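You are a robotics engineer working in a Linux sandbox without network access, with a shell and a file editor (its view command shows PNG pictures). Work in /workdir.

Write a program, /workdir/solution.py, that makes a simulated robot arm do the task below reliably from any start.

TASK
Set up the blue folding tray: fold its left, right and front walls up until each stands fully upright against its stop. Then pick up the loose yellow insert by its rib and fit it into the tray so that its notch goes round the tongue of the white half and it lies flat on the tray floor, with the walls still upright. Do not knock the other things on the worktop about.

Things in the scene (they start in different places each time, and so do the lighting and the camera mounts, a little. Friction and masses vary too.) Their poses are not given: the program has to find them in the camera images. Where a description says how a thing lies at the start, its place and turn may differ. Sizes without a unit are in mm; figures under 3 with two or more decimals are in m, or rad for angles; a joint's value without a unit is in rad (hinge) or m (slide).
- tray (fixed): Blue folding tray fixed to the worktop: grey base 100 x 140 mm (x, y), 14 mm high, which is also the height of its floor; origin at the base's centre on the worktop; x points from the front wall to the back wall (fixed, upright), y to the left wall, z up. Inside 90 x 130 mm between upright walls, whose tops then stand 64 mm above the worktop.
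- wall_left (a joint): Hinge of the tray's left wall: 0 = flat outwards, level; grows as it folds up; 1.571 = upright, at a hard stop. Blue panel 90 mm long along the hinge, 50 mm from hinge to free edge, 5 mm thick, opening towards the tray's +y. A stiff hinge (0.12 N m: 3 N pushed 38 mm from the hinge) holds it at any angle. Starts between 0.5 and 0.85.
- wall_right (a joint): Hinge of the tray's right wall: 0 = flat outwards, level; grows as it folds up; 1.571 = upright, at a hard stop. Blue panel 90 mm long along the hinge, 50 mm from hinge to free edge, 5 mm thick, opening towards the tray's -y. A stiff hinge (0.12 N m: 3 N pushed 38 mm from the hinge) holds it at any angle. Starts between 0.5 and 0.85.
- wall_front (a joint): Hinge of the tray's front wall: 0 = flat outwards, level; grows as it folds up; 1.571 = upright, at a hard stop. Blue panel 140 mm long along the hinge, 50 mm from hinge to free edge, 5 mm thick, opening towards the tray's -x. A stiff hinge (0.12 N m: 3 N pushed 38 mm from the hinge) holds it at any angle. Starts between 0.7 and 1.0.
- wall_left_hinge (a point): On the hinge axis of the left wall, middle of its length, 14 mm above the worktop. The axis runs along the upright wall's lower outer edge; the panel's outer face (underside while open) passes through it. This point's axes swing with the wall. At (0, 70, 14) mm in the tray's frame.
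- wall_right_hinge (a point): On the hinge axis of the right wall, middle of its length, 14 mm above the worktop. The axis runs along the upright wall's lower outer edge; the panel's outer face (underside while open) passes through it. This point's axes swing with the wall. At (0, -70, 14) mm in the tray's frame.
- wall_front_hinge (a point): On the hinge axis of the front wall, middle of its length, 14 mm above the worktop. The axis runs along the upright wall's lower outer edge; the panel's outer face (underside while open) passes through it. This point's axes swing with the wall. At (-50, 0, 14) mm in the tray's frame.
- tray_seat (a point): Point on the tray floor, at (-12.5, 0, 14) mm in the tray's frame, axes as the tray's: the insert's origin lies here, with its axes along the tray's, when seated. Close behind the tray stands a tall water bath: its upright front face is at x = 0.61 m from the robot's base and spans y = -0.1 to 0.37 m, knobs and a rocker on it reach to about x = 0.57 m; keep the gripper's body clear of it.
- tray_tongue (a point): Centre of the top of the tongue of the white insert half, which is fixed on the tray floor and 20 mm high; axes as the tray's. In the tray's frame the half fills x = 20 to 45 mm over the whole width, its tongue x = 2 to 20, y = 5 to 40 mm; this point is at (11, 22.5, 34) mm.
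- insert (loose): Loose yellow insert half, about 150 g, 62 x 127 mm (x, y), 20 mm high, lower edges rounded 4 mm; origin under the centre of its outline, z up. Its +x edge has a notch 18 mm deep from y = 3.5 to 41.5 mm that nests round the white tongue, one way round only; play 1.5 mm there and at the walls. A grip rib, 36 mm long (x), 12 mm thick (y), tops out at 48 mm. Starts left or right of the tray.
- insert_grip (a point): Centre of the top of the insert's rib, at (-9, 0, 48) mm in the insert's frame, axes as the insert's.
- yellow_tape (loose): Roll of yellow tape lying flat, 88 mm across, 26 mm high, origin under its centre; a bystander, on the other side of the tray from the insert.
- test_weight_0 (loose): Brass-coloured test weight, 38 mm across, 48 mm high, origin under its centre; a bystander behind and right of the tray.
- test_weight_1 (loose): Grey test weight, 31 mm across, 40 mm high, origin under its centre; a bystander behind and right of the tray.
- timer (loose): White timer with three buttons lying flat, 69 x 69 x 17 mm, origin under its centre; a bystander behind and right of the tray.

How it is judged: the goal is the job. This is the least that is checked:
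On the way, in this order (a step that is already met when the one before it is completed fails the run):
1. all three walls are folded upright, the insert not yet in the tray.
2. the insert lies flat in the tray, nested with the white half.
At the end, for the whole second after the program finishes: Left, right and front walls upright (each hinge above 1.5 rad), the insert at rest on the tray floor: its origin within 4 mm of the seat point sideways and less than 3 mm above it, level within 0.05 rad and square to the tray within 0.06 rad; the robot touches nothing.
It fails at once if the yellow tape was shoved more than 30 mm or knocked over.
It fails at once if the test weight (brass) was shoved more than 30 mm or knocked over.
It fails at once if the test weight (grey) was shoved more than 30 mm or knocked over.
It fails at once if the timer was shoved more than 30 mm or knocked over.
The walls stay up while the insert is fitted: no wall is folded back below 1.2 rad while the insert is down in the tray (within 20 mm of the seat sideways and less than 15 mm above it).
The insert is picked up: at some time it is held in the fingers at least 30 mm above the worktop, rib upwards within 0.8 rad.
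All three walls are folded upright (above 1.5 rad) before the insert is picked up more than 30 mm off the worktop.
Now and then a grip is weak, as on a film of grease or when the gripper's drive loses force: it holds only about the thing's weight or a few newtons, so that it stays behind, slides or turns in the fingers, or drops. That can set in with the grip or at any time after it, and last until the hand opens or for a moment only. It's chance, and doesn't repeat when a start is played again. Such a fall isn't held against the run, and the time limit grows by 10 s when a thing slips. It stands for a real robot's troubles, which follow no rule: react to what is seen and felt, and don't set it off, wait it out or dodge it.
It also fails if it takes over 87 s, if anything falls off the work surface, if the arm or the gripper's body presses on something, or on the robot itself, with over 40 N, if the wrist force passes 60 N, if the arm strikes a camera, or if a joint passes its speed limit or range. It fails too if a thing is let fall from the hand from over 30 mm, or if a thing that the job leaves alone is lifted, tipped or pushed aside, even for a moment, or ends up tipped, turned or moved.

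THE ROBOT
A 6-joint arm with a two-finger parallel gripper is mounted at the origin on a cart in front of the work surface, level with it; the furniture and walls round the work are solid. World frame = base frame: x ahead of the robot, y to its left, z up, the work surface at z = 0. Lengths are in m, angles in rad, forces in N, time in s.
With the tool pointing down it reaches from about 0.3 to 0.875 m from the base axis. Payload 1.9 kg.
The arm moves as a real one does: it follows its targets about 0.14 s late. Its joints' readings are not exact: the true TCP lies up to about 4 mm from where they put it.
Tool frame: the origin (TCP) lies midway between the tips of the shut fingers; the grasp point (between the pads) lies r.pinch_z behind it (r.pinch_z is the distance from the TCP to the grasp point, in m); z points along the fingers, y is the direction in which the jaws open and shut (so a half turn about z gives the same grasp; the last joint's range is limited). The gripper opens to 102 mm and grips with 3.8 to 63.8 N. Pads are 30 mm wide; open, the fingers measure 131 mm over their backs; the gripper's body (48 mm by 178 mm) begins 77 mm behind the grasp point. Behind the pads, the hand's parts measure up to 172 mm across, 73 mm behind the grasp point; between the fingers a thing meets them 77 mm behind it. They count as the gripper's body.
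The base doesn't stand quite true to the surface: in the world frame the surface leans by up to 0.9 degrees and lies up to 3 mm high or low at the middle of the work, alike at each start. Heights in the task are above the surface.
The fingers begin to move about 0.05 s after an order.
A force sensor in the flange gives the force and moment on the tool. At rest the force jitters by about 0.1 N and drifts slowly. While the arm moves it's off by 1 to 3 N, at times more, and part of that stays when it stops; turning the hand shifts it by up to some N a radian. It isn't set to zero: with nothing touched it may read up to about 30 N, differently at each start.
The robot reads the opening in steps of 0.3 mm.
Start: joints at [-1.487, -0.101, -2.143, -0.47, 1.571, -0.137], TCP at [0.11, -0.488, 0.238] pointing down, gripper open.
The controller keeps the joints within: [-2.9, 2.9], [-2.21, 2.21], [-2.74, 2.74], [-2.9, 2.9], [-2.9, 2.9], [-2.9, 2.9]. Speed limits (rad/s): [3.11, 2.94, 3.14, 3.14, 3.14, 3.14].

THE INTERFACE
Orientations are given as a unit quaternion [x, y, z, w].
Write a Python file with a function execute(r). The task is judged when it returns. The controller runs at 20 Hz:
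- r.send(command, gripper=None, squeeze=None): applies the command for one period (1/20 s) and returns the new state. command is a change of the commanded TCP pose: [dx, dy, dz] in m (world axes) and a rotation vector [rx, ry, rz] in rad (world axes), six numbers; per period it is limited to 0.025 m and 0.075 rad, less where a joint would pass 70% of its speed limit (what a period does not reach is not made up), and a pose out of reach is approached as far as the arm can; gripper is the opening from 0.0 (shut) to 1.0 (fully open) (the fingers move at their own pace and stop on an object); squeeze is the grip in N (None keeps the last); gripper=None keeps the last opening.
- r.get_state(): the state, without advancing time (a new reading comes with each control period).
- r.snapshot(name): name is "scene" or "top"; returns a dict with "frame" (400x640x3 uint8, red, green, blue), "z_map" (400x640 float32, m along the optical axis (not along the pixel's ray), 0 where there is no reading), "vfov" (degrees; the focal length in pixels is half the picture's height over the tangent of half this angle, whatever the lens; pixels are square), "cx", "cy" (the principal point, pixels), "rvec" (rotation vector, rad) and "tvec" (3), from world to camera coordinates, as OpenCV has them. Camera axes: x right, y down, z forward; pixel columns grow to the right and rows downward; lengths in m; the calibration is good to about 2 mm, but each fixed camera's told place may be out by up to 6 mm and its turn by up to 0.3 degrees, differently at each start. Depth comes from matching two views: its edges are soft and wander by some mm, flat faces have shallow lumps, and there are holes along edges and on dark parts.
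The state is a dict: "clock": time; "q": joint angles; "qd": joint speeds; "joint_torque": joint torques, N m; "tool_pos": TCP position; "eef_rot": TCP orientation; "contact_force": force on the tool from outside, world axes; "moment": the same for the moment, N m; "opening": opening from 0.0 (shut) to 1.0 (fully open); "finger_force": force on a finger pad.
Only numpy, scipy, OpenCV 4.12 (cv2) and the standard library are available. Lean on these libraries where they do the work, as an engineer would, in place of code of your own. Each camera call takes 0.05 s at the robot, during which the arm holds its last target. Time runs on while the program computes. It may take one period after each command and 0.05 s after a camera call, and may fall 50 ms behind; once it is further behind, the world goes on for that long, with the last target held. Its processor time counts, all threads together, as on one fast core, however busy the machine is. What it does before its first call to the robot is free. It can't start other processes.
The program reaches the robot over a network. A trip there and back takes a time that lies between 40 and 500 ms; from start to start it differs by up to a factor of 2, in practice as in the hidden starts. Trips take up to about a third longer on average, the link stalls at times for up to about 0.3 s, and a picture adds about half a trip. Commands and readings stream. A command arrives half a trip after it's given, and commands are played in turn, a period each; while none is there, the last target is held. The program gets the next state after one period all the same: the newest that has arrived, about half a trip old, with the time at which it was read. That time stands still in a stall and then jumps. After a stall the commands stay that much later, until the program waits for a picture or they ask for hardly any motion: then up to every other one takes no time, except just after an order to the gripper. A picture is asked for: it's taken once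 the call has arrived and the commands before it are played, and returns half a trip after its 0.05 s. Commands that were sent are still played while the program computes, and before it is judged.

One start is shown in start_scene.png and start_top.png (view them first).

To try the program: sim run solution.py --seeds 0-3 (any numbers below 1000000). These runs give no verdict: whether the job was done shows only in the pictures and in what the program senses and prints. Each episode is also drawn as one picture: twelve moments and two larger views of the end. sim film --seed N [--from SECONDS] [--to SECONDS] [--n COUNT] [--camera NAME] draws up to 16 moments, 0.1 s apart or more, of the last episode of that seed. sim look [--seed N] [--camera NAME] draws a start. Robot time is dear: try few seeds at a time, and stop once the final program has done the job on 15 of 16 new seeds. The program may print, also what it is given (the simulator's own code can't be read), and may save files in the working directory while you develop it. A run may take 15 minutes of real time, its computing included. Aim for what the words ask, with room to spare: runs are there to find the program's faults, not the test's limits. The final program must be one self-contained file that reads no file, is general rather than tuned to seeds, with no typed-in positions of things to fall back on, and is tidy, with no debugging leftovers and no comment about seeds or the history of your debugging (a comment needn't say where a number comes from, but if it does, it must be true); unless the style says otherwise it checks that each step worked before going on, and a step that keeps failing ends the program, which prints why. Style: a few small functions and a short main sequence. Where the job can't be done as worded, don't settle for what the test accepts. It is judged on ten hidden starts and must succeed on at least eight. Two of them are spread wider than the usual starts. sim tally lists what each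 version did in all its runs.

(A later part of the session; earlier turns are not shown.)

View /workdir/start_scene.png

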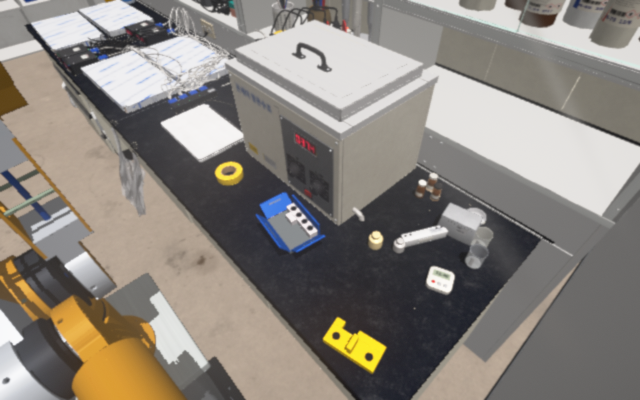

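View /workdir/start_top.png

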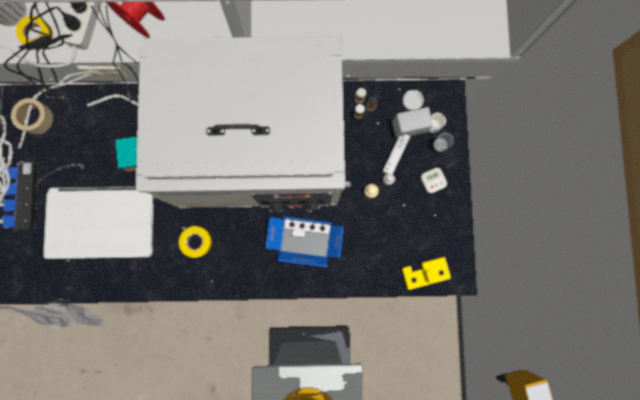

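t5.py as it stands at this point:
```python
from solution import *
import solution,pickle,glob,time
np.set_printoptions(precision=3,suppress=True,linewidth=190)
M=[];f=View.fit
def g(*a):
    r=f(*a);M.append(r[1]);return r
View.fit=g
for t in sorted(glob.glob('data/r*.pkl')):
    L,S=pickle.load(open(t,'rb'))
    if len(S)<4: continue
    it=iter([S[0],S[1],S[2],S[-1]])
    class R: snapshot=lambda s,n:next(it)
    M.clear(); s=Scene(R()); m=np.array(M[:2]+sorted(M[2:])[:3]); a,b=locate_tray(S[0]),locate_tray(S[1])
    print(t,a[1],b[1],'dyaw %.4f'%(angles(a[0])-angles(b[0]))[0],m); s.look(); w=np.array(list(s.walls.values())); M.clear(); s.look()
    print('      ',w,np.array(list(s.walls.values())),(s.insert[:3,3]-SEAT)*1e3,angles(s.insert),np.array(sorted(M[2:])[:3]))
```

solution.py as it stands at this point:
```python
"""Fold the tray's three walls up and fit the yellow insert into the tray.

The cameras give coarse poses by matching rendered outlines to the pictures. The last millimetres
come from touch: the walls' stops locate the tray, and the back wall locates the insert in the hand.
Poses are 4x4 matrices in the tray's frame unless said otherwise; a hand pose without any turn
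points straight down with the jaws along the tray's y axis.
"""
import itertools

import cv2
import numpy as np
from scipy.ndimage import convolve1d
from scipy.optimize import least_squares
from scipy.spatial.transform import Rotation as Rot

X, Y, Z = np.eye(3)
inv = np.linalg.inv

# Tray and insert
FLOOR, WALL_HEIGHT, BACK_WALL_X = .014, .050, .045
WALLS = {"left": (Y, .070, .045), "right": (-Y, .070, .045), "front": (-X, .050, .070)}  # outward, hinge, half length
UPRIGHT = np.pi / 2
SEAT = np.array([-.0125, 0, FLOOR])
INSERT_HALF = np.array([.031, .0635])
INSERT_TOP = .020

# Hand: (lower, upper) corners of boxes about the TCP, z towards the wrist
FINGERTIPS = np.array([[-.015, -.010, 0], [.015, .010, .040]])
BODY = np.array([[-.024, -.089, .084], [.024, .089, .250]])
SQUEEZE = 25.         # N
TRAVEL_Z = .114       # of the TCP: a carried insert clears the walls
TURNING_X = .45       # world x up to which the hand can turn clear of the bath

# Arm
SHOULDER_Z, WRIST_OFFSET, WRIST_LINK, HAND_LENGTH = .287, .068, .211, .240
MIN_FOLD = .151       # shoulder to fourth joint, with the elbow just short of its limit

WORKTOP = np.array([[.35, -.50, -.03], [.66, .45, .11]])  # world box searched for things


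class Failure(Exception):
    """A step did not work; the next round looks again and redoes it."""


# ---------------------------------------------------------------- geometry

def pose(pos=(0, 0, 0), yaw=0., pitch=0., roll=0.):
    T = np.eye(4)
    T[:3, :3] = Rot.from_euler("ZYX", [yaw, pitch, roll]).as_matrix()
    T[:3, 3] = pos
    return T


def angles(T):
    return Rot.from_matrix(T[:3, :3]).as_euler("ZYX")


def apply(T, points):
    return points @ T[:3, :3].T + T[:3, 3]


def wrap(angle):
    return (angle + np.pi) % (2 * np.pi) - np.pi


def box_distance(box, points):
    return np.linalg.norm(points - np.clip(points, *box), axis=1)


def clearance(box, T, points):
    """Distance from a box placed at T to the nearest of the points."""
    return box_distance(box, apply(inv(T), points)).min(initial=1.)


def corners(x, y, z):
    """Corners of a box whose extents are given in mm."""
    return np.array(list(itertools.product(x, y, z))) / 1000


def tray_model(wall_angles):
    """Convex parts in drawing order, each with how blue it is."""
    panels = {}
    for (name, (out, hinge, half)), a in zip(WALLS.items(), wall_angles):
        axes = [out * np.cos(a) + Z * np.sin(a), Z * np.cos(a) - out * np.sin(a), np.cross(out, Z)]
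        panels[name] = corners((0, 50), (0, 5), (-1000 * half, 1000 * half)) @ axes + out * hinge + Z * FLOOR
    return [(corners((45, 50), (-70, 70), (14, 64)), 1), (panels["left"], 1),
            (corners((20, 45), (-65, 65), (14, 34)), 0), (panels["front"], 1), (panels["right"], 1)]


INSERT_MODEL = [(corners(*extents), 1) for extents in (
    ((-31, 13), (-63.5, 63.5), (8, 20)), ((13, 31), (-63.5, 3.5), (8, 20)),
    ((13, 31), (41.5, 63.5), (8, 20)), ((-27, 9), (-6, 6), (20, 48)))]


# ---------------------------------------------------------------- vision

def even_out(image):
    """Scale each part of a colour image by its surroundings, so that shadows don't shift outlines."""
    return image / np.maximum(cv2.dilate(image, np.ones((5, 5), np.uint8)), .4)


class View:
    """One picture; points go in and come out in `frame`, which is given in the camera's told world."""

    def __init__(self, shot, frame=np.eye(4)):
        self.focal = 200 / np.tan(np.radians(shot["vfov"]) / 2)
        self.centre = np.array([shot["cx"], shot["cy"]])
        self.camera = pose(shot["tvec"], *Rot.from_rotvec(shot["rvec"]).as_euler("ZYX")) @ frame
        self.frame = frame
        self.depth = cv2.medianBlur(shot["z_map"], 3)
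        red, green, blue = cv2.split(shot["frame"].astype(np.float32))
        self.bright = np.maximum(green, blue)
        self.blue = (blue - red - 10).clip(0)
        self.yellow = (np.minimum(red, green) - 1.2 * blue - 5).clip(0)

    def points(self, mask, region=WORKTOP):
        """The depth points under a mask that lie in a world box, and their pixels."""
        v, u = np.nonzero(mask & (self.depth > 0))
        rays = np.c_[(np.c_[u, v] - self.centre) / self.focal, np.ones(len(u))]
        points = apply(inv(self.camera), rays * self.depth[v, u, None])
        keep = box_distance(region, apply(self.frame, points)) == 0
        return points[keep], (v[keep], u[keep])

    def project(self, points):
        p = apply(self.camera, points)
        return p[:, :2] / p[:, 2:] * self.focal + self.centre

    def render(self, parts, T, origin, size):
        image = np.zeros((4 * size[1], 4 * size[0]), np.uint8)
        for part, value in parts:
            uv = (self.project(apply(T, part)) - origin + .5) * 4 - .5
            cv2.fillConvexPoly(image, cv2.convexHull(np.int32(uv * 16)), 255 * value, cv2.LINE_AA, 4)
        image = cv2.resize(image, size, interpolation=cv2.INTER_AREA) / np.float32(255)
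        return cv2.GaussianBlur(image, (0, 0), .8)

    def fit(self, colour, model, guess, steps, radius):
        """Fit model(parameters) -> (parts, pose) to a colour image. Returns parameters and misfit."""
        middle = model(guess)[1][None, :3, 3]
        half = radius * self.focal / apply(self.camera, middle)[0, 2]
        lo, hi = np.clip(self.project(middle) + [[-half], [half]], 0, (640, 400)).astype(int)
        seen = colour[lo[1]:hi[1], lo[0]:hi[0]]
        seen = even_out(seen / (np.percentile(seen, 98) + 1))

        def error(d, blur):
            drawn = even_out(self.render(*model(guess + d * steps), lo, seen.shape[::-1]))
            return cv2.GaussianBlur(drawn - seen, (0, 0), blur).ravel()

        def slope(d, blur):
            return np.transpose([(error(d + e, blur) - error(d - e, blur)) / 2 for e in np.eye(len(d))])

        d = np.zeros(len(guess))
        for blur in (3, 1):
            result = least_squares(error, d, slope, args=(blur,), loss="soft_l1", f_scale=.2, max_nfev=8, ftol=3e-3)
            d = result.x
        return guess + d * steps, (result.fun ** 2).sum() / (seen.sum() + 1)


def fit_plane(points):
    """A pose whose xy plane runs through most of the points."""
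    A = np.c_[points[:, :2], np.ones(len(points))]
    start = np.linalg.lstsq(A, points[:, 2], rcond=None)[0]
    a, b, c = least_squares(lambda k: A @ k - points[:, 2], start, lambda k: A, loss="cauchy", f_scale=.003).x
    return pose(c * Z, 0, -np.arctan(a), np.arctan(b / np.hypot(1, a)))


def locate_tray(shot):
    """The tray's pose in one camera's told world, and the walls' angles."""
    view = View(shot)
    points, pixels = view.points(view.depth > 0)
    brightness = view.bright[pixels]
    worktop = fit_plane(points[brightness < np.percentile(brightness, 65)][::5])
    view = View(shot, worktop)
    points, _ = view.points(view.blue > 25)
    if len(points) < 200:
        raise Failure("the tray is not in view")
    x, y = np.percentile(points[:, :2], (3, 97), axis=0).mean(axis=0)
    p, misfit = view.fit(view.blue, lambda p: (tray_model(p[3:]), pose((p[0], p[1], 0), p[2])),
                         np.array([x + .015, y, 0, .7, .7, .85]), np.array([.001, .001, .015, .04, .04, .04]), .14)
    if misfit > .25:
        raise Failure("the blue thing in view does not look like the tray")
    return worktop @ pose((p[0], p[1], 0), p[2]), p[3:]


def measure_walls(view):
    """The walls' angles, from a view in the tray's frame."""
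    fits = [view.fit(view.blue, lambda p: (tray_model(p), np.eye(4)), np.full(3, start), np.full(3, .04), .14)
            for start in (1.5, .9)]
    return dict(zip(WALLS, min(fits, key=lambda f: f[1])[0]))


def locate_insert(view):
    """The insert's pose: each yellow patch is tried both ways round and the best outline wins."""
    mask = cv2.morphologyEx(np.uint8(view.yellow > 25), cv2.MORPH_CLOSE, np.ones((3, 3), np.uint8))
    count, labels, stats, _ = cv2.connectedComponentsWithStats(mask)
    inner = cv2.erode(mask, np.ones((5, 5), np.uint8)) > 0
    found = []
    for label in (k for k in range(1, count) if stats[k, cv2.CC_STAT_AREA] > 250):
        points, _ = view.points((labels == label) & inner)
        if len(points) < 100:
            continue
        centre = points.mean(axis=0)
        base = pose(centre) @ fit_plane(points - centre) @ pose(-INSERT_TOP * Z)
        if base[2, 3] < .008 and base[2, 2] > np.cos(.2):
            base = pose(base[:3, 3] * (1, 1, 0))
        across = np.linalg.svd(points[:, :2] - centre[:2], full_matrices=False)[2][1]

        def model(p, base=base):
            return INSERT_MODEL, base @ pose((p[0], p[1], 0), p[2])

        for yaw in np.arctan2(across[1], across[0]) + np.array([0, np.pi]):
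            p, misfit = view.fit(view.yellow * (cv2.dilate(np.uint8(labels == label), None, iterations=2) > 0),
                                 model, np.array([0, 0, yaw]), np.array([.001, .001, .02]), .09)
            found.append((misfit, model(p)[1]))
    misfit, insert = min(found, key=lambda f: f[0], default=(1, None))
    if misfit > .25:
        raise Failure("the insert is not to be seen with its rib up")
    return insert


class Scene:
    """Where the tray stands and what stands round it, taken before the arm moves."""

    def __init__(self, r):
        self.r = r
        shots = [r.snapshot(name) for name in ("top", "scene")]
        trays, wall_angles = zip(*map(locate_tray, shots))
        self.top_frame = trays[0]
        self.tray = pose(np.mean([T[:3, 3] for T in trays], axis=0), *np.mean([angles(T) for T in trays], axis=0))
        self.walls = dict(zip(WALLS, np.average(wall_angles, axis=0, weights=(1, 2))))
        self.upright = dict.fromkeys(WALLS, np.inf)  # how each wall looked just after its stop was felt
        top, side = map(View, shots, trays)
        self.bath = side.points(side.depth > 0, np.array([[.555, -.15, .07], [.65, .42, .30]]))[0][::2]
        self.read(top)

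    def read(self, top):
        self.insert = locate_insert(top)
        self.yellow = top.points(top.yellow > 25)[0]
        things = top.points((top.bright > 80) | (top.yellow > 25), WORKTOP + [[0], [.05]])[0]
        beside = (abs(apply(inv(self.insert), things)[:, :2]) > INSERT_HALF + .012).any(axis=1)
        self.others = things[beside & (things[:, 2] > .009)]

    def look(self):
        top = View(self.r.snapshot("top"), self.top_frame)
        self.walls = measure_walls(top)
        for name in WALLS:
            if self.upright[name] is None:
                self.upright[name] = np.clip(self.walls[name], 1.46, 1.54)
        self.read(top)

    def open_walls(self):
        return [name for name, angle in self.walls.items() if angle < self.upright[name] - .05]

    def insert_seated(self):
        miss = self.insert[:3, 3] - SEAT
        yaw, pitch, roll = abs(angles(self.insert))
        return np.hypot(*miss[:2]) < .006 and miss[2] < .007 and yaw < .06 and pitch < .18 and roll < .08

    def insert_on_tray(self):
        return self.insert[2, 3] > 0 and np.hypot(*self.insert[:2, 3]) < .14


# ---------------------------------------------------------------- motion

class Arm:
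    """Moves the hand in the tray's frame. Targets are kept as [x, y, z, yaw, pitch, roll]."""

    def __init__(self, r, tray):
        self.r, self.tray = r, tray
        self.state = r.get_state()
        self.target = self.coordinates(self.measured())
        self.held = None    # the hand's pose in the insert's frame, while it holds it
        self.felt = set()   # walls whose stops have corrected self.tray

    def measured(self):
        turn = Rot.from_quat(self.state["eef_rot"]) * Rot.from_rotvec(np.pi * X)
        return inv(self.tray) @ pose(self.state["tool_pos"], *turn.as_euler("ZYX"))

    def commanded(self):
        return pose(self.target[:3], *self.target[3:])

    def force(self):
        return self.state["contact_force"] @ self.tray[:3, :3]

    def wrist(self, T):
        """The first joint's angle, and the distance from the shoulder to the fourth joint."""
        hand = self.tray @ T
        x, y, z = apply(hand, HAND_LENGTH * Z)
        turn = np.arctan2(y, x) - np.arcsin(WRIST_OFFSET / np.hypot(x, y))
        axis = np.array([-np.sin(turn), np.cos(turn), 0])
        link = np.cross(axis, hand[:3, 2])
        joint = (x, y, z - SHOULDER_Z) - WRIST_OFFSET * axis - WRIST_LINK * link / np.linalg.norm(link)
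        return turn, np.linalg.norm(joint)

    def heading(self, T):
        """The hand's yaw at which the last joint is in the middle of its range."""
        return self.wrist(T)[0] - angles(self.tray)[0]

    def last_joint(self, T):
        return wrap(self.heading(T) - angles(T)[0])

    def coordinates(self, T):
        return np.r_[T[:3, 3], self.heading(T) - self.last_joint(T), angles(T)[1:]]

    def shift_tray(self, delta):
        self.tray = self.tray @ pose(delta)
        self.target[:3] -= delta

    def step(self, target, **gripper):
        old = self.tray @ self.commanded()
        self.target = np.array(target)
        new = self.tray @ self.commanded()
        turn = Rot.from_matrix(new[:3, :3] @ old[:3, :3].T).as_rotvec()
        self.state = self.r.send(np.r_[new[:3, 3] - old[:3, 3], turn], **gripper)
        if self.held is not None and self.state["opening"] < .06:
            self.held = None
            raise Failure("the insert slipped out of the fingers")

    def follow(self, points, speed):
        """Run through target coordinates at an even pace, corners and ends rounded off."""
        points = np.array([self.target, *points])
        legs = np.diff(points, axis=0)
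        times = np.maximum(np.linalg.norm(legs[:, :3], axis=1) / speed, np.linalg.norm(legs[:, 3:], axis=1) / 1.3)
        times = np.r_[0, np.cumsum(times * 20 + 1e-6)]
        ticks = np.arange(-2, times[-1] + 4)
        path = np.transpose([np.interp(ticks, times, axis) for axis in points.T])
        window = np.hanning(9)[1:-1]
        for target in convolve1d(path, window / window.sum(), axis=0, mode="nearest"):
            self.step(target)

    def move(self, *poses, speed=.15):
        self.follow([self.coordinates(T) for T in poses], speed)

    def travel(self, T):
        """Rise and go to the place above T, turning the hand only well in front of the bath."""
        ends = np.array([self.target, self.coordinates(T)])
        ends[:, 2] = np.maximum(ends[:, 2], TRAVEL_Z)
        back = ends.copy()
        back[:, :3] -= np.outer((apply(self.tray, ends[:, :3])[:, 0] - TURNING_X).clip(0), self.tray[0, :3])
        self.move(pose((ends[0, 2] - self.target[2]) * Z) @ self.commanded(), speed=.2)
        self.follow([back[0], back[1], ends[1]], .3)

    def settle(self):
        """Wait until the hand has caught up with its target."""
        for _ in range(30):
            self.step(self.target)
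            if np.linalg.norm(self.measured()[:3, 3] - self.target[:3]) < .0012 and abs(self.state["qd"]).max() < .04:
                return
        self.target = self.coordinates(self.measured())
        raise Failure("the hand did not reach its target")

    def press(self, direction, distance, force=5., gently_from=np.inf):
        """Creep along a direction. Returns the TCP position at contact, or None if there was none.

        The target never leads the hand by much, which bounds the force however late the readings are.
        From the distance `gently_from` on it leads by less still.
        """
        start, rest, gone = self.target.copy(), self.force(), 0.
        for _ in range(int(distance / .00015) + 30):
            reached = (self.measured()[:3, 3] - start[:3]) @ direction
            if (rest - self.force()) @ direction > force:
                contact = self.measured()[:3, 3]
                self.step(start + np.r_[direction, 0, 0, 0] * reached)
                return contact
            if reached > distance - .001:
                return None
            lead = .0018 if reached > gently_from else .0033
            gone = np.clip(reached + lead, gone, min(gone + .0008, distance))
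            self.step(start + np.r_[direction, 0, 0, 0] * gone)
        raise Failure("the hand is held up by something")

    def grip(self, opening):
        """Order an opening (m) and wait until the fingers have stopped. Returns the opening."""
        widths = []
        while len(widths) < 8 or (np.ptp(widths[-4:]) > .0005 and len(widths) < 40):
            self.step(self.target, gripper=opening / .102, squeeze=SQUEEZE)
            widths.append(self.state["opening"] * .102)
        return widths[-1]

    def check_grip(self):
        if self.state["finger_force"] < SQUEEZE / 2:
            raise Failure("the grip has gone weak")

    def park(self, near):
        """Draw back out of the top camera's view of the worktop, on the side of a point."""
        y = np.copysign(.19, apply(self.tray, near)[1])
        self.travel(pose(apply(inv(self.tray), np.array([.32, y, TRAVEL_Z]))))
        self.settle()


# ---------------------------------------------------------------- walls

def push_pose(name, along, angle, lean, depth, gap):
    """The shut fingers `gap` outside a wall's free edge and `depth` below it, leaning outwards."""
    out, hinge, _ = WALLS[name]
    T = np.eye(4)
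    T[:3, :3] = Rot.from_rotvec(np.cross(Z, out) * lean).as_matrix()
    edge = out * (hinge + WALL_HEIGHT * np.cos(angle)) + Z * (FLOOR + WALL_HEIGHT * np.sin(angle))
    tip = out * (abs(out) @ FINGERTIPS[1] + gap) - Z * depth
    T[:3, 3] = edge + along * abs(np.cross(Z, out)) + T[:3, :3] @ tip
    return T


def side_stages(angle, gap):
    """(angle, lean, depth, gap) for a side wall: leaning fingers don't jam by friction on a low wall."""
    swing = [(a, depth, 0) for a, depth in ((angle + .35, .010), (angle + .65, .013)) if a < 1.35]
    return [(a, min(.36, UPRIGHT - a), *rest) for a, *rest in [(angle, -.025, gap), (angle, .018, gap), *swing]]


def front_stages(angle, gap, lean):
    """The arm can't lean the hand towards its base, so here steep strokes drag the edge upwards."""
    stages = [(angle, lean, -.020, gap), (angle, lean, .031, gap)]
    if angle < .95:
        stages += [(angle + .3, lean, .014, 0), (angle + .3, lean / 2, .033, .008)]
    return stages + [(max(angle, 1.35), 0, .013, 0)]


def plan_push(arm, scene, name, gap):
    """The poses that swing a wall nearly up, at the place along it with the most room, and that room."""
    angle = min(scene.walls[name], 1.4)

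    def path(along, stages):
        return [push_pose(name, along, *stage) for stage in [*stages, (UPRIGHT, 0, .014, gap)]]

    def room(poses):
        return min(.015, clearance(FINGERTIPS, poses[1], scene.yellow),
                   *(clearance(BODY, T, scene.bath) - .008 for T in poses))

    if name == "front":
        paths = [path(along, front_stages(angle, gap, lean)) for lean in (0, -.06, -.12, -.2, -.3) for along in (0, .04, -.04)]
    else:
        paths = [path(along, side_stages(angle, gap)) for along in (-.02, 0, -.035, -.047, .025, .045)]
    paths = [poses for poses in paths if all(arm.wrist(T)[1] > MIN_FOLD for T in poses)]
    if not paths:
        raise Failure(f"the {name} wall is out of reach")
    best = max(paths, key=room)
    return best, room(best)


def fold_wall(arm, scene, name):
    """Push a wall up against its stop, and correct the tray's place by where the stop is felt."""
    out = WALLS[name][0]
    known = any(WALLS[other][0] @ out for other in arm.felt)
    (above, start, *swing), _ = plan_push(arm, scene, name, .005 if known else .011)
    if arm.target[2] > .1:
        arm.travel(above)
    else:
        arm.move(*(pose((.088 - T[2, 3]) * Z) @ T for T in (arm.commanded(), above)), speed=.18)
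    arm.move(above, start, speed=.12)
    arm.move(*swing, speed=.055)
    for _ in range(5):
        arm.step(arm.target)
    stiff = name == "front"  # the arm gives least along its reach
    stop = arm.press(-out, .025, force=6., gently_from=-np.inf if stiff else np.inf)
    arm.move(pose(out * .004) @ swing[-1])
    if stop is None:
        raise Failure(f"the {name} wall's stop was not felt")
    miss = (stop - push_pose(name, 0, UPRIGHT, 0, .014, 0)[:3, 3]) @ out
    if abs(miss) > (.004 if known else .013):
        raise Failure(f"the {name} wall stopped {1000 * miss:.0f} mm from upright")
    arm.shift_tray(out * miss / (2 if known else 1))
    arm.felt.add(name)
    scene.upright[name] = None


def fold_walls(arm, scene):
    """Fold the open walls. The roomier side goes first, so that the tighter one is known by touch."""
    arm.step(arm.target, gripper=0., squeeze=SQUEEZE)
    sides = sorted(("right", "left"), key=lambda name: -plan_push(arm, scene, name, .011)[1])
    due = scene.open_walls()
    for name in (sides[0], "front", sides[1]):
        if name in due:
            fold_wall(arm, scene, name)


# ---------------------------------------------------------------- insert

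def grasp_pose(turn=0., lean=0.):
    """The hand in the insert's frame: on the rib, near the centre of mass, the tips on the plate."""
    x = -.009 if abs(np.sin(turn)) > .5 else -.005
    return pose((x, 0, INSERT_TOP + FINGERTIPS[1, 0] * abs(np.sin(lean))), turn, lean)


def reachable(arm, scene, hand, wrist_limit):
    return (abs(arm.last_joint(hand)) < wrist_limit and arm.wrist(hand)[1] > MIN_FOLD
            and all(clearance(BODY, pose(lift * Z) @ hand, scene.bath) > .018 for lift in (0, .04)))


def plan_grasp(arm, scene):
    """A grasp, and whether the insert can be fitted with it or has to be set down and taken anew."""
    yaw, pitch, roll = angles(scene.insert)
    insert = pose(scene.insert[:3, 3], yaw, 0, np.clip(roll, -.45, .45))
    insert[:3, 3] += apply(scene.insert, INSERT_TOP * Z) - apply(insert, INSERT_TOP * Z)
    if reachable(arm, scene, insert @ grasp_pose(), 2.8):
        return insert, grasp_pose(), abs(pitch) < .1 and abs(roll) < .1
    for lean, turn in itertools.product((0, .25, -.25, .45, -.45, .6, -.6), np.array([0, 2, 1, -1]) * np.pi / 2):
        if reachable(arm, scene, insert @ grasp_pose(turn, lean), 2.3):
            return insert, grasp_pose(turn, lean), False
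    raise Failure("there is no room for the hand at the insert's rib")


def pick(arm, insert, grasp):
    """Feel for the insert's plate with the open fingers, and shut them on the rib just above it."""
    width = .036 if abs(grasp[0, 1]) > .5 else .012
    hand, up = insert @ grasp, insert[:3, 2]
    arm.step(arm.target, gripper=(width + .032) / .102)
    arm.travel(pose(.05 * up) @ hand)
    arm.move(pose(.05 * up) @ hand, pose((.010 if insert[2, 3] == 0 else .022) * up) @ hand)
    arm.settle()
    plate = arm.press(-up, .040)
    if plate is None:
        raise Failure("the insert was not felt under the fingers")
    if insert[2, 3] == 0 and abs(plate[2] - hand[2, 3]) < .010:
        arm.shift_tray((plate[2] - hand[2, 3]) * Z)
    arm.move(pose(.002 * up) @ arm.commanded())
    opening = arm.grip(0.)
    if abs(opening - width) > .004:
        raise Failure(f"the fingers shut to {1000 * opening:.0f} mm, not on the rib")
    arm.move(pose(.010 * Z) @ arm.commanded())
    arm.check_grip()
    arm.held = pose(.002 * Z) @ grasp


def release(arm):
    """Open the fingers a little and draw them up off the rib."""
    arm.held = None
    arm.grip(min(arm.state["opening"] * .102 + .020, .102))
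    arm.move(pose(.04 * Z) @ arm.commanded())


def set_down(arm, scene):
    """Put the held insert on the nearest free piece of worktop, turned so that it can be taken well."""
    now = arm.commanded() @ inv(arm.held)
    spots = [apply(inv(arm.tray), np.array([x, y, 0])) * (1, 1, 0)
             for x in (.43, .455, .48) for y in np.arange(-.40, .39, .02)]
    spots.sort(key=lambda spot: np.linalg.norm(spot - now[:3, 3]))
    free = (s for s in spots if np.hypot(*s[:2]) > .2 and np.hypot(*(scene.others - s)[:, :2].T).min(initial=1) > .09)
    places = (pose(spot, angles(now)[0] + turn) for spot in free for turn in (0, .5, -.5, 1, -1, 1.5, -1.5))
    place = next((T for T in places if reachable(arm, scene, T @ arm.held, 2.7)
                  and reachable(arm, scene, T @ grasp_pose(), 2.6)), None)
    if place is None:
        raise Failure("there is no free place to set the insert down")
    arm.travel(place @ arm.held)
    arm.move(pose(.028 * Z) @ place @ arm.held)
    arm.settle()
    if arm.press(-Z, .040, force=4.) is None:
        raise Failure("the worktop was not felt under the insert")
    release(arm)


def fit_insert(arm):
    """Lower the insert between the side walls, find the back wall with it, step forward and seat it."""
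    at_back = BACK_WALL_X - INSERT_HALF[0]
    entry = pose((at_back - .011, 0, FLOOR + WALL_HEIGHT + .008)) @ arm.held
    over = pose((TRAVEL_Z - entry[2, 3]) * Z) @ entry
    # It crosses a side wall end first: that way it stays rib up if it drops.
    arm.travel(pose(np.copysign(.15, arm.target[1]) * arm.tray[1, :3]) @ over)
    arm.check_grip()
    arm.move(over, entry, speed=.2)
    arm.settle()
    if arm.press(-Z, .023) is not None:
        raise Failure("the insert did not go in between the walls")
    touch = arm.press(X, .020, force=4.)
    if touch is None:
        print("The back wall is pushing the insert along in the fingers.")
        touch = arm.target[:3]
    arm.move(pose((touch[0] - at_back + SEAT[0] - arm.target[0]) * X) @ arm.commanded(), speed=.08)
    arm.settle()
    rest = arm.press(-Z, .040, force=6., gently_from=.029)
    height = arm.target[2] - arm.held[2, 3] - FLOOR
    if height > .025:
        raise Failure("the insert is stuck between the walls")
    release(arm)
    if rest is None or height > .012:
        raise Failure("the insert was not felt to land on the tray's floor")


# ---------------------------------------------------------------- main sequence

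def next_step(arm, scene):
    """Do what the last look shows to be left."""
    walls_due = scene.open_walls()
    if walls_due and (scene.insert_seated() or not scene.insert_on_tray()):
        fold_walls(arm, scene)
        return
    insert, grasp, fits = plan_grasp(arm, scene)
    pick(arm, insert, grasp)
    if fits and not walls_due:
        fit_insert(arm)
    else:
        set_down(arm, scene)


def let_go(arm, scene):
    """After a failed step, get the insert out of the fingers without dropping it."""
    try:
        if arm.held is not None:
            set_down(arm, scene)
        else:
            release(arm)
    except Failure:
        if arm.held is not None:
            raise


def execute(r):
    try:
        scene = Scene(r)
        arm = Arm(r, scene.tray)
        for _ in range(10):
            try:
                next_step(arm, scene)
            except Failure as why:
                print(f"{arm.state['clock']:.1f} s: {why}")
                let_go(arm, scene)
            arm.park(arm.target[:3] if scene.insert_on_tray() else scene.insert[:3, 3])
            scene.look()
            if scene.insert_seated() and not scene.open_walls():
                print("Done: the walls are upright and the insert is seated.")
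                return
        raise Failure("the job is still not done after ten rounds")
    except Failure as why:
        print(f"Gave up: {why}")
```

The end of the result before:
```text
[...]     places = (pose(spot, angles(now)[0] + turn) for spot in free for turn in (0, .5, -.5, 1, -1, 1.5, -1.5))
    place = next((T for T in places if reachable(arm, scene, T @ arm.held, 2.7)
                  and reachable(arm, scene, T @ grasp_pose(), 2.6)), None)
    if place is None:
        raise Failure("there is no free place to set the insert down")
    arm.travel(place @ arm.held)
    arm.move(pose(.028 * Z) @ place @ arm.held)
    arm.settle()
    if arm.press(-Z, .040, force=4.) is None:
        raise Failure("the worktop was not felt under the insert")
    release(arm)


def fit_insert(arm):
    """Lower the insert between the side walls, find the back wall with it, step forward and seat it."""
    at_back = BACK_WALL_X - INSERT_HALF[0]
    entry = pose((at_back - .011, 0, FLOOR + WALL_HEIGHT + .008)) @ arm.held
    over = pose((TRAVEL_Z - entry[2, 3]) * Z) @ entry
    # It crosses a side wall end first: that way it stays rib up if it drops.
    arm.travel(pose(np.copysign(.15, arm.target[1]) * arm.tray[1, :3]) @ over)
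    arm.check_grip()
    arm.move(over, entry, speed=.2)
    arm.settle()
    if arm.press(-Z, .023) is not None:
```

```bash
cd /workdir; python3 - <<'E'
exec(open('ed.py').read())
rep("[.66, .45, .11]","[.66, .52, .11]")
rep("view.points(view.blue > 25)","view.points((view.blue > 25) & (view.blue > .25 * view.bright))")
block("        widths = []","    def check_grip",'''        for _ in range(40):
            before = self.state
            self.step(self.target, gripper=opening / STROKE, squeeze=SQUEEZE)
            width = self.state["opening"] * STROKE
            still = self.state["clock"] > before["clock"] and abs(width - before["opening"] * STROKE) < .0005
            if still and (abs(width - opening) < .002 or (width > opening and self.state["finger_force"] > 2)):
                break
        return width

''')
rep("SQUEEZE = 25.         # N","STROKE = .102\nSQUEEZE = 25.         # N")
rep("(width + .032) / .102","(width + .032) / STROKE"); rep('min(arm.state["opening"] * .102 + .020, .102)','min(arm.state["opening"] * STROKE + .020, STROKE)')
rep("arm.press(X, .020, force=4.)","arm.press(X, .020)")
rep("""T[:3, :3] @ tip
""","""T[:3, :3] @ tip
    T[2, 3] = max(T[2, 3], .015)  # clear of the worktop
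""")
rep("""        self.upright = dict.fromkeys(WALLS, np.inf)  # how each wall looked just after its stop was felt
""","""        # The angle each wall showed just after its stop was felt: inf before that, None until the next look.
        self.upright = dict.fromkeys(WALLS, np.inf)
""")
rep("""        paths = [path(along, front_stages(angle, gap, lean)) for lean in (0, -.06, -.12, -.2, -.3) for along in (0, .04, -.04)]""","""        paths = [path(along, front_stages(angle, gap, lean))
                 for lean in (0, -.06, -.12, -.2, -.3) for along in (0, .04, -.04)]""")
rep("that way it stays rib up if it drops","that way it is least likely to tumble if it drops")
save()
E
OMP_NUM_THREADS=1 python3 t5.py | grep -c dyaw; sim run solution.py --seeds 1000-1007
```

```text
14
seed 1000: ran (42.57 s, 0.54 s of it while the program computed)
  peaks (forces smoothed over 0.04 s; joint_speed as a share of its limit): {'wrist_N': 36.23, 'joint_speed': 0.39}
  printed:
    Done: the walls are upright and the insert is seated.
seed 1001: ran (43.86 s, 0.54 s of it while the program computed)
  peaks (forces smoothed over 0.04 s; joint_speed as a share of its limit): {'wrist_N': 24.17, 'joint_speed': 0.51}
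  printed:
    Done: the walls are upright and the insert is seated.
seed 1002: ran (44.57 s, 0.5 s of it while the program computed)
  peaks (forces smoothed over 0.04 s; joint_speed as a share of its limit): {'wrist_N': 19.78, 'joint_speed': 0.33}
  printed:
    Done: the walls are upright and the insert is seated.
seed 1003: ran (44.55 s, 0.48 s of it while the program computed)
  peaks (forces smoothed over 0.04 s; joint_speed as a share of its limit): {'wrist_N': 32.12, 'joint_speed': 0.4}
  printed:
    Done: the walls are upright and the insert is seated.
seed 1004: ran (56.5 s, 0.52 s of it while the program computed)
  peaks (forces smoothed over 0.04 s; joint_speed as a share of its limit): {'wrist_N': 37.8, 'joint_speed': 0.5}
  printed:
    Done: the walls are upright and the insert is seated.
seed 1005: ran (45.82 s, 0.39 s of it while the program computed)
  peaks (forces smoothed over 0.04 s; joint_speed as a share of its limit): {'wrist_N': 23.34, 'joint_speed': 0.5}
  printed:
    Done: the walls are upright and the insert is seated.
seed 1006: ran (47.48 s, 0.46 s of it while the program computed)
  peaks (forces smoothed over 0.04 s; joint_speed as a share of its limit): {'wrist_N': 23.52, 'joint_speed': 0.4}
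  printed:
    Done: the walls are upright and the insert is seated.
seed 1007: ran (49.07 s, 0.46 s of it while the program computed)
  peaks (forces smoothed over 0.04 s; joint_speed as a share of its limit): {'wrist_N': 30.79, 'joint_speed': 0.43}
  printed:
    Done: the walls are upright and the insert is seated.
seed 1000 drawn, picture: /workdir/pics/film_42_1000.png
seed 1001 drawn, picture: /workdir/pics/film_42_1001.png
seed 1002 drawn, picture: /workdir/pics/film_42_1002.png
seed 1003 drawn, picture: /workdir/pics/film_42_1003.png
seed 1004 drawn, picture: /workdir/pics/film_42_1004.png
seed 1005 drawn, picture: /workdir/pics/film_42_1005.png
seed 1006 drawn, picture: /workdir/pics/film_42_1006.png
seed 1007 drawn, picture: /workdir/pics/film_42_1007.png
8 run
Traceback (most recent call last):
  File "/workdir/t5.py", line 14, in <module>
    print(t,a[1],b[1],'dyaw %.4f'%(angles(a[0])-angles(b[0]))[0],m); s.look(); w=np.array(list(s.walls.values())); M.clear(); s.look()
                                                                                                                              ~~~~~~^^
  File "/workdir/solution.py", line 250, in look
    self.read(top)
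    ~~~~~~~~~^^^^^
  File "/workdir/solution.py", line 238, in read
    self.insert = locate_insert(top)
                  ~~~~~~~~~~~~~^^^^^
  File "/workdir/solution.py", line 217, in locate_insert
    raise Failure("the insert is not to be seen with its rib up")
solution.Failure: the insert is not to be seen with its rib up
```

```bash
cd /workdir; sim run solution.py --seeds 1008-1015 | grep -v drawn; python3 -c "
import cv2,glob,numpy as np
I=[cv2.imread(glob.glob('pics/film_*_%d.png'%s)[0]) for s in range(1000,1016)]
I=[cv2.resize(i[675+140:675+340,600+215:600+465],None,fx=1.6,fy=1.6,interpolation=2) for i in I]
cv2.imwrite('pics/s.png',np.vstack([np.hstack(I[k*4:k*4+4]) for k in range(4)]))
I=[cv2.imread(glob.glob('pics/film_*_%d.png'%s)[0]) for s in range(1000,1016)]
def c(i):
    t=i[675:,:600]; f=t.astype(int); m=(f[...,0]-f[...,2]>50); m[:200]=0; m[:,:120]=0; v,u=np.nonzero(m); v=(v.min()+v.max())//2;u=(u.min()+u.max())//2
    return cv2.resize(t[v-32:v+32,u-40:u+40],None,fx=4,fy=4,interpolation=2)
cv2.imwrite('pics/m.png',np.vstack([np.hstack([c(i) for i in I[k*4:k*4+4]]) for k in range(4)]))"; sim tally | tail -20
```

View /workdir/pics/s.png

View /workdir/pics/m.png

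```text
seed 1008: ran (45.62 s, 0.47 s of it while the program computed)
  peaks (forces smoothed over 0.04 s; joint_speed as a share of its limit): {'wrist_N': 30.89, 'joint_speed': 0.43}
  printed:
    Done: the walls are upright and the insert is seated.
seed 1009: ran (51.24 s, 0.49 s of it while the program computed)
  peaks (forces smoothed over 0.04 s; joint_speed as a share of its limit): {'wrist_N': 30.96, 'joint_speed': 0.3}
  printed:
    27.1 s: the insert slipped out of the fingers
    Done: the walls are upright and the insert is seated.
seed 1010: ran (47.29 s, 0.53 s of it while the program computed)
  peaks (forces smoothed over 0.04 s; joint_speed as a share of its limit): {'wrist_N': 24.29, 'joint_speed': 0.42}
  printed:
    Done: the walls are upright and the insert is seated.
seed 1011: ran (45.02 s, 0.42 s of it while the program computed)
  peaks (forces smoothed over 0.04 s; joint_speed as a share of its limit): {'wrist_N': 30.22, 'joint_speed': 0.34}
  printed:
    Done: the walls are upright and the insert is seated.
seed 1012: ran (43.7 s, 0.42 s of it while the program computed)
  peaks (forces smoothed over 0.04 s; joint_speed as a share of its limit): {'wrist_N': 20.44, 'joint_speed': 0.33}
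  printed:
    Done: the walls are upright and the insert is seated.
seed 1013: ran (45.33 s, 0.44 s of it while the program computed)
  peaks (forces smoothed over 0.04 s; joint_speed as a share of its limit): {'wrist_N': 22.53, 'joint_speed': 0.33}
  printed:
    Done: the walls are upright and the insert is seated.
seed 1014: ran (57.05 s, 0.52 s of it while the program computed)
  peaks (forces smoothed over 0.04 s; joint_speed as a share of its limit): {'wrist_N': 33.2, 'joint_speed': 0.49}
  printed:
    28.0 s: the grip has gone weak
    Done: the walls are upright and the insert is seated.
seed 1015: ran (60.85 s, 0.59 s of it while the program computed)
  peaks (forces smoothed over 0.04 s; joint_speed as a share of its limit): {'wrist_N': 35.73, 'joint_speed': 0.42}
  printed:
    Done: the walls are upright and the insert is seated.
8 run
version 1, grab.py: 8 runs, on seeds 0-7; peak wrist force 0 N, highest fall 0 mm, largest shift of a thing to be left alone 0 mm
version 2, e1.py: 1 runs, on seeds 3; peak wrist force 38 N, highest fall 0 mm, largest shift of a thing to be left alone 0 mm
version 3, dev.py: 4 runs, on seeds 0-3; peak wrist force 1 N, highest fall 0 mm, largest shift of a thing to be left alone 0 mm
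version 4, dev.py: 2 runs, on seeds 0-1; peak wrist force 70 N, highest fall 0 mm, largest shift of a thing to be left alone 0 mm
version 5, dev.py: 3 runs, on seeds 0-2; peak wrist force 54 N, highest fall 0 mm, largest shift of a thing to be left alone 0 mm
version 6, dev.py: 4 runs, on seeds 13,20,24,46; peak wrist force 36 N, highest fall 0 mm, largest shift of a thing to be left alone 0 mm
version 7, devb.py: 1 runs, on seeds 2; peak wrist force 26 N, highest fall 6 mm, largest shift of a thing to be left alone 0 mm
version 8, deva.py: 1 runs, on seeds 3; peak wrist force 34 N, highest fall 18 mm, largest shift of a thing to be left alone 0 mm
version 9, deva.py: 2 runs, on seeds 4-5; peak wrist force 38 N, highest fall 19 mm, largest shift of a thing to be left alone 0 mm
version 10, dev.py: 6 runs, on seeds 10-11,15,32,39,47; peak wrist force 38 N, highest fall 0 mm, largest shift of a thing to be left alone 0 mm
version 11, dev.py: 2 runs, on seeds 11,32; peak wrist force 33 N, highest fall 0 mm, largest shift of a thing to be left alone 0 mm
version 12, solution.py as it stands: 16 runs, on seeds 1000-1015; peak wrist force 38 N, highest fall 0 mm, largest shift of a thing to be left alone 0 mm
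```

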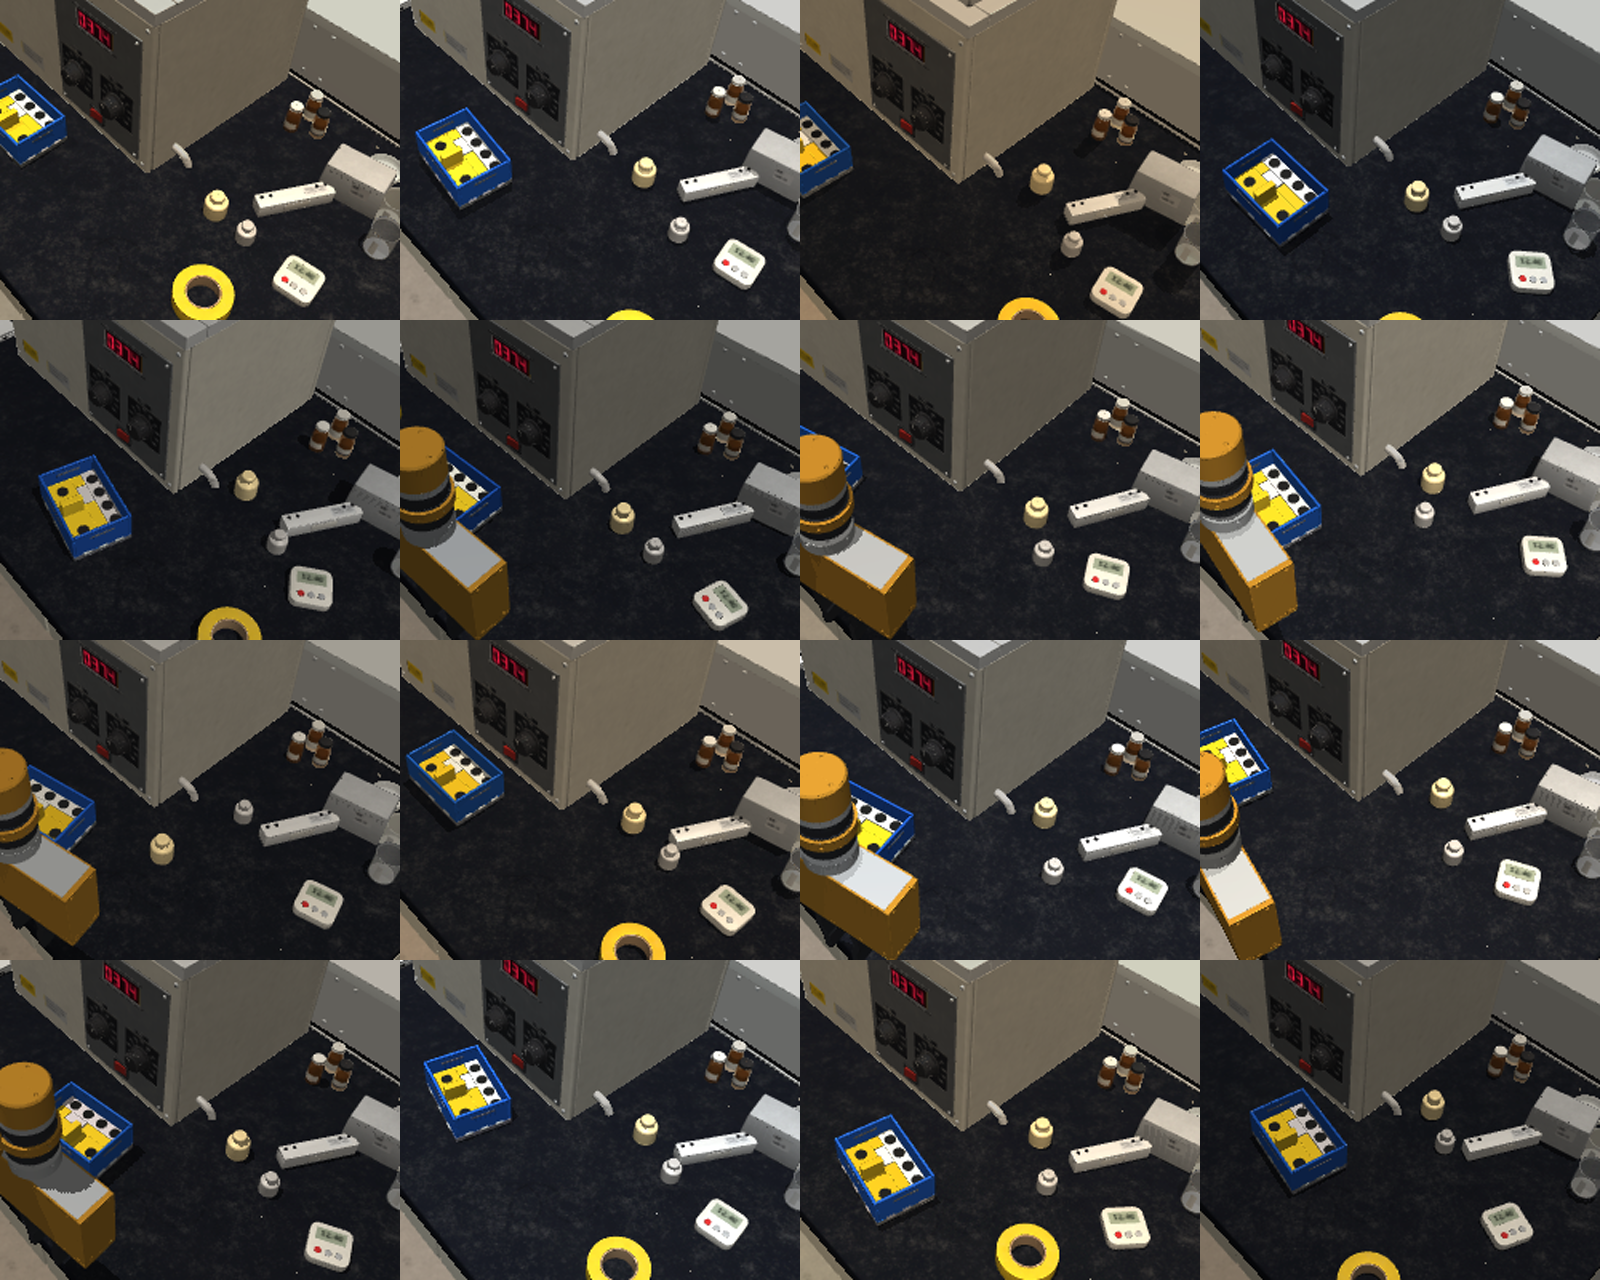

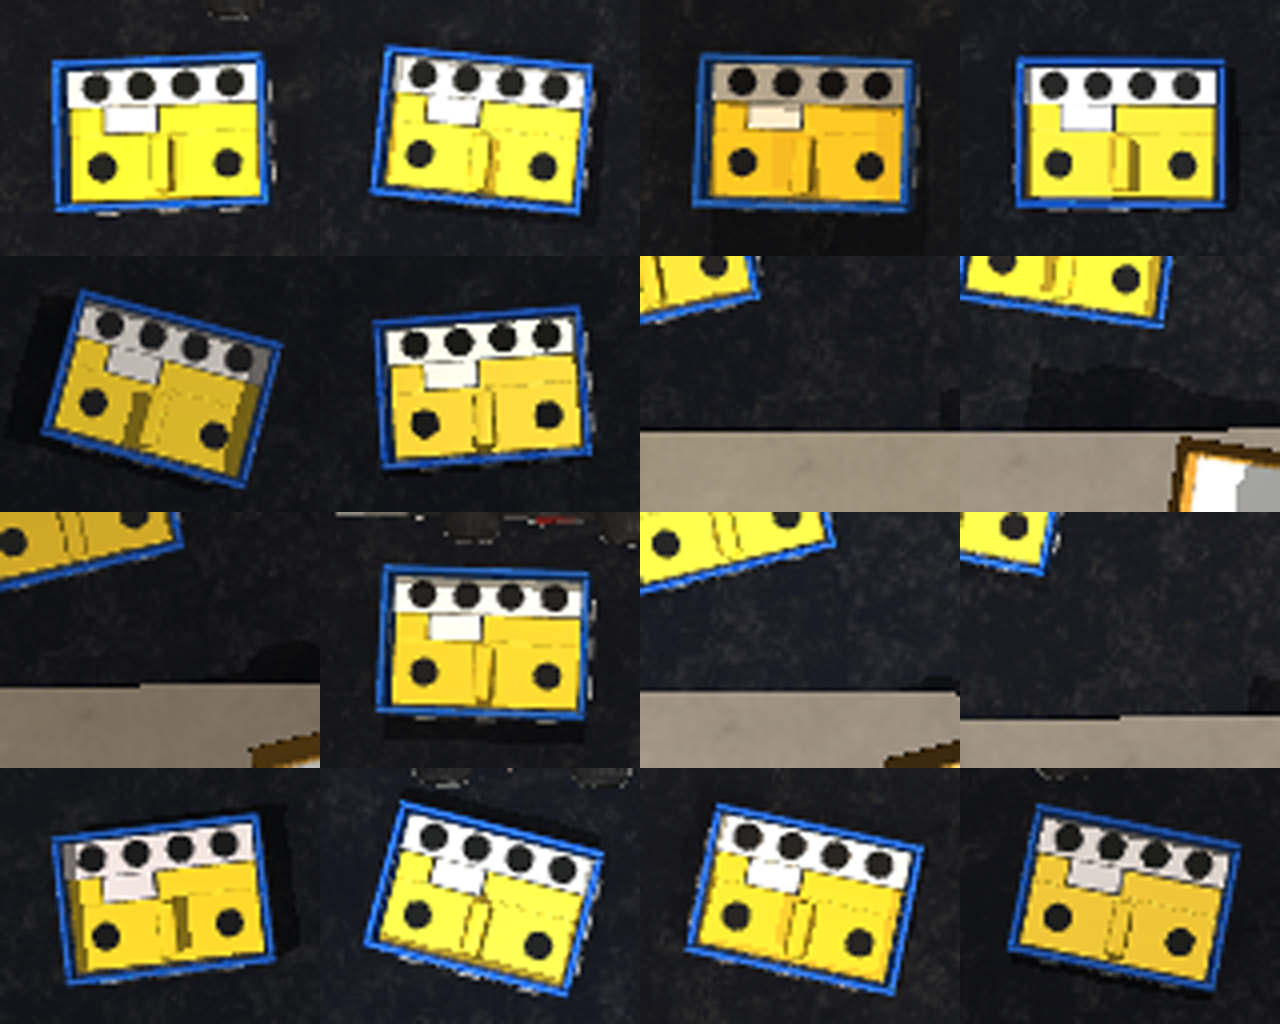

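```bash
cd /workdir; python3 -c "
import cv2,glob,numpy as np
I=[cv2.imread(glob.glob('pics/film_*_%d.png'%s)[0]) for s in (1006,1007,1008,1010,1011,1011)]
I=[cv2.resize(i[675+195:675+325,190:400],None,fx=2.5,fy=2.5,interpolation=2) for i in I]
cv2.imwrite('pics/m.png',np.vstack([np.hstack(I[:3]),np.hstack(I[3:])]))"; mkdir -p scratch; mv dev*.py e1.py ed.py grab.py hook.py inj.py kin.py m.py p[kl].py sh.py df.py t?.py v.py vis.py data scratch/; rm -rf __pycache__; ls; grep -n -i -e seed -e 'open(' -e pickle solution.py; wc -l solution.py
```

View /workdir/pics/m.png

```text
pics
scratch
solution.py
start_scene.png
start_top.png
629 solution.py
```

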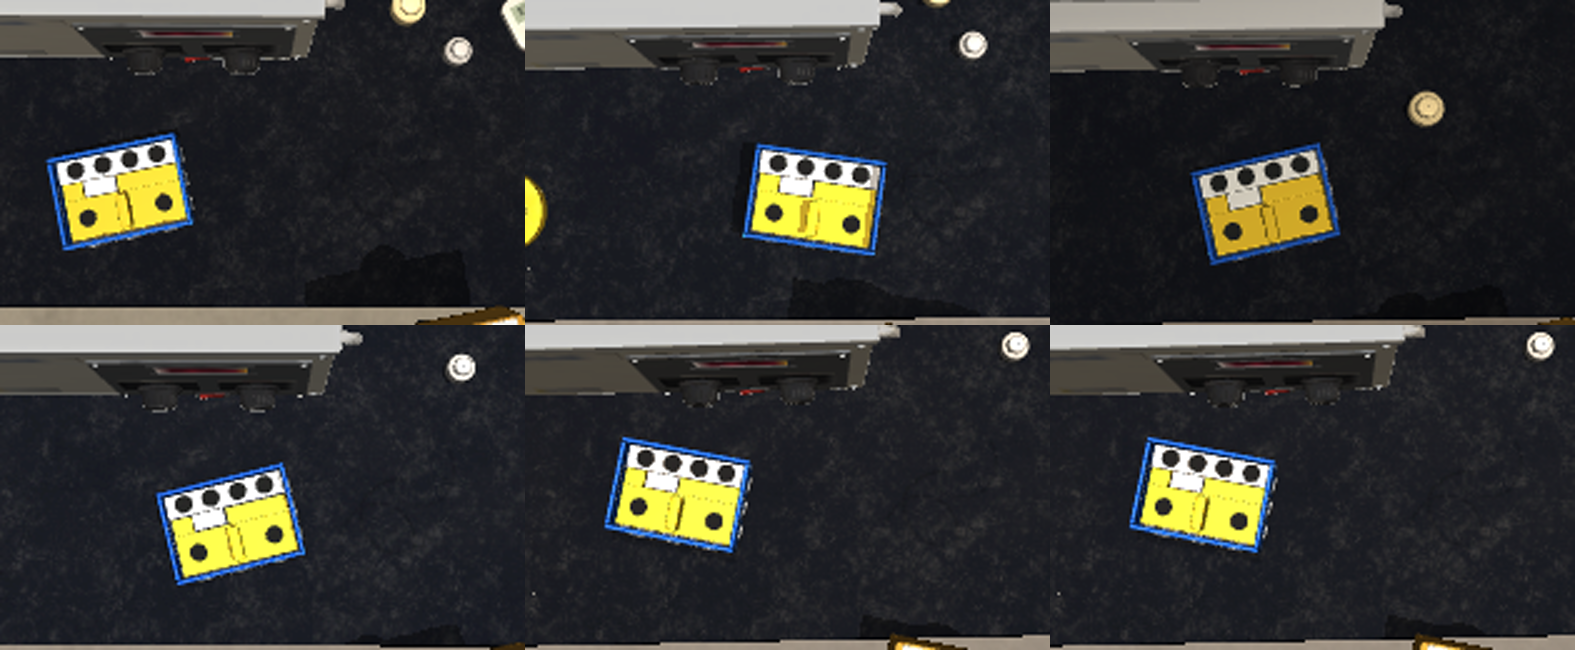

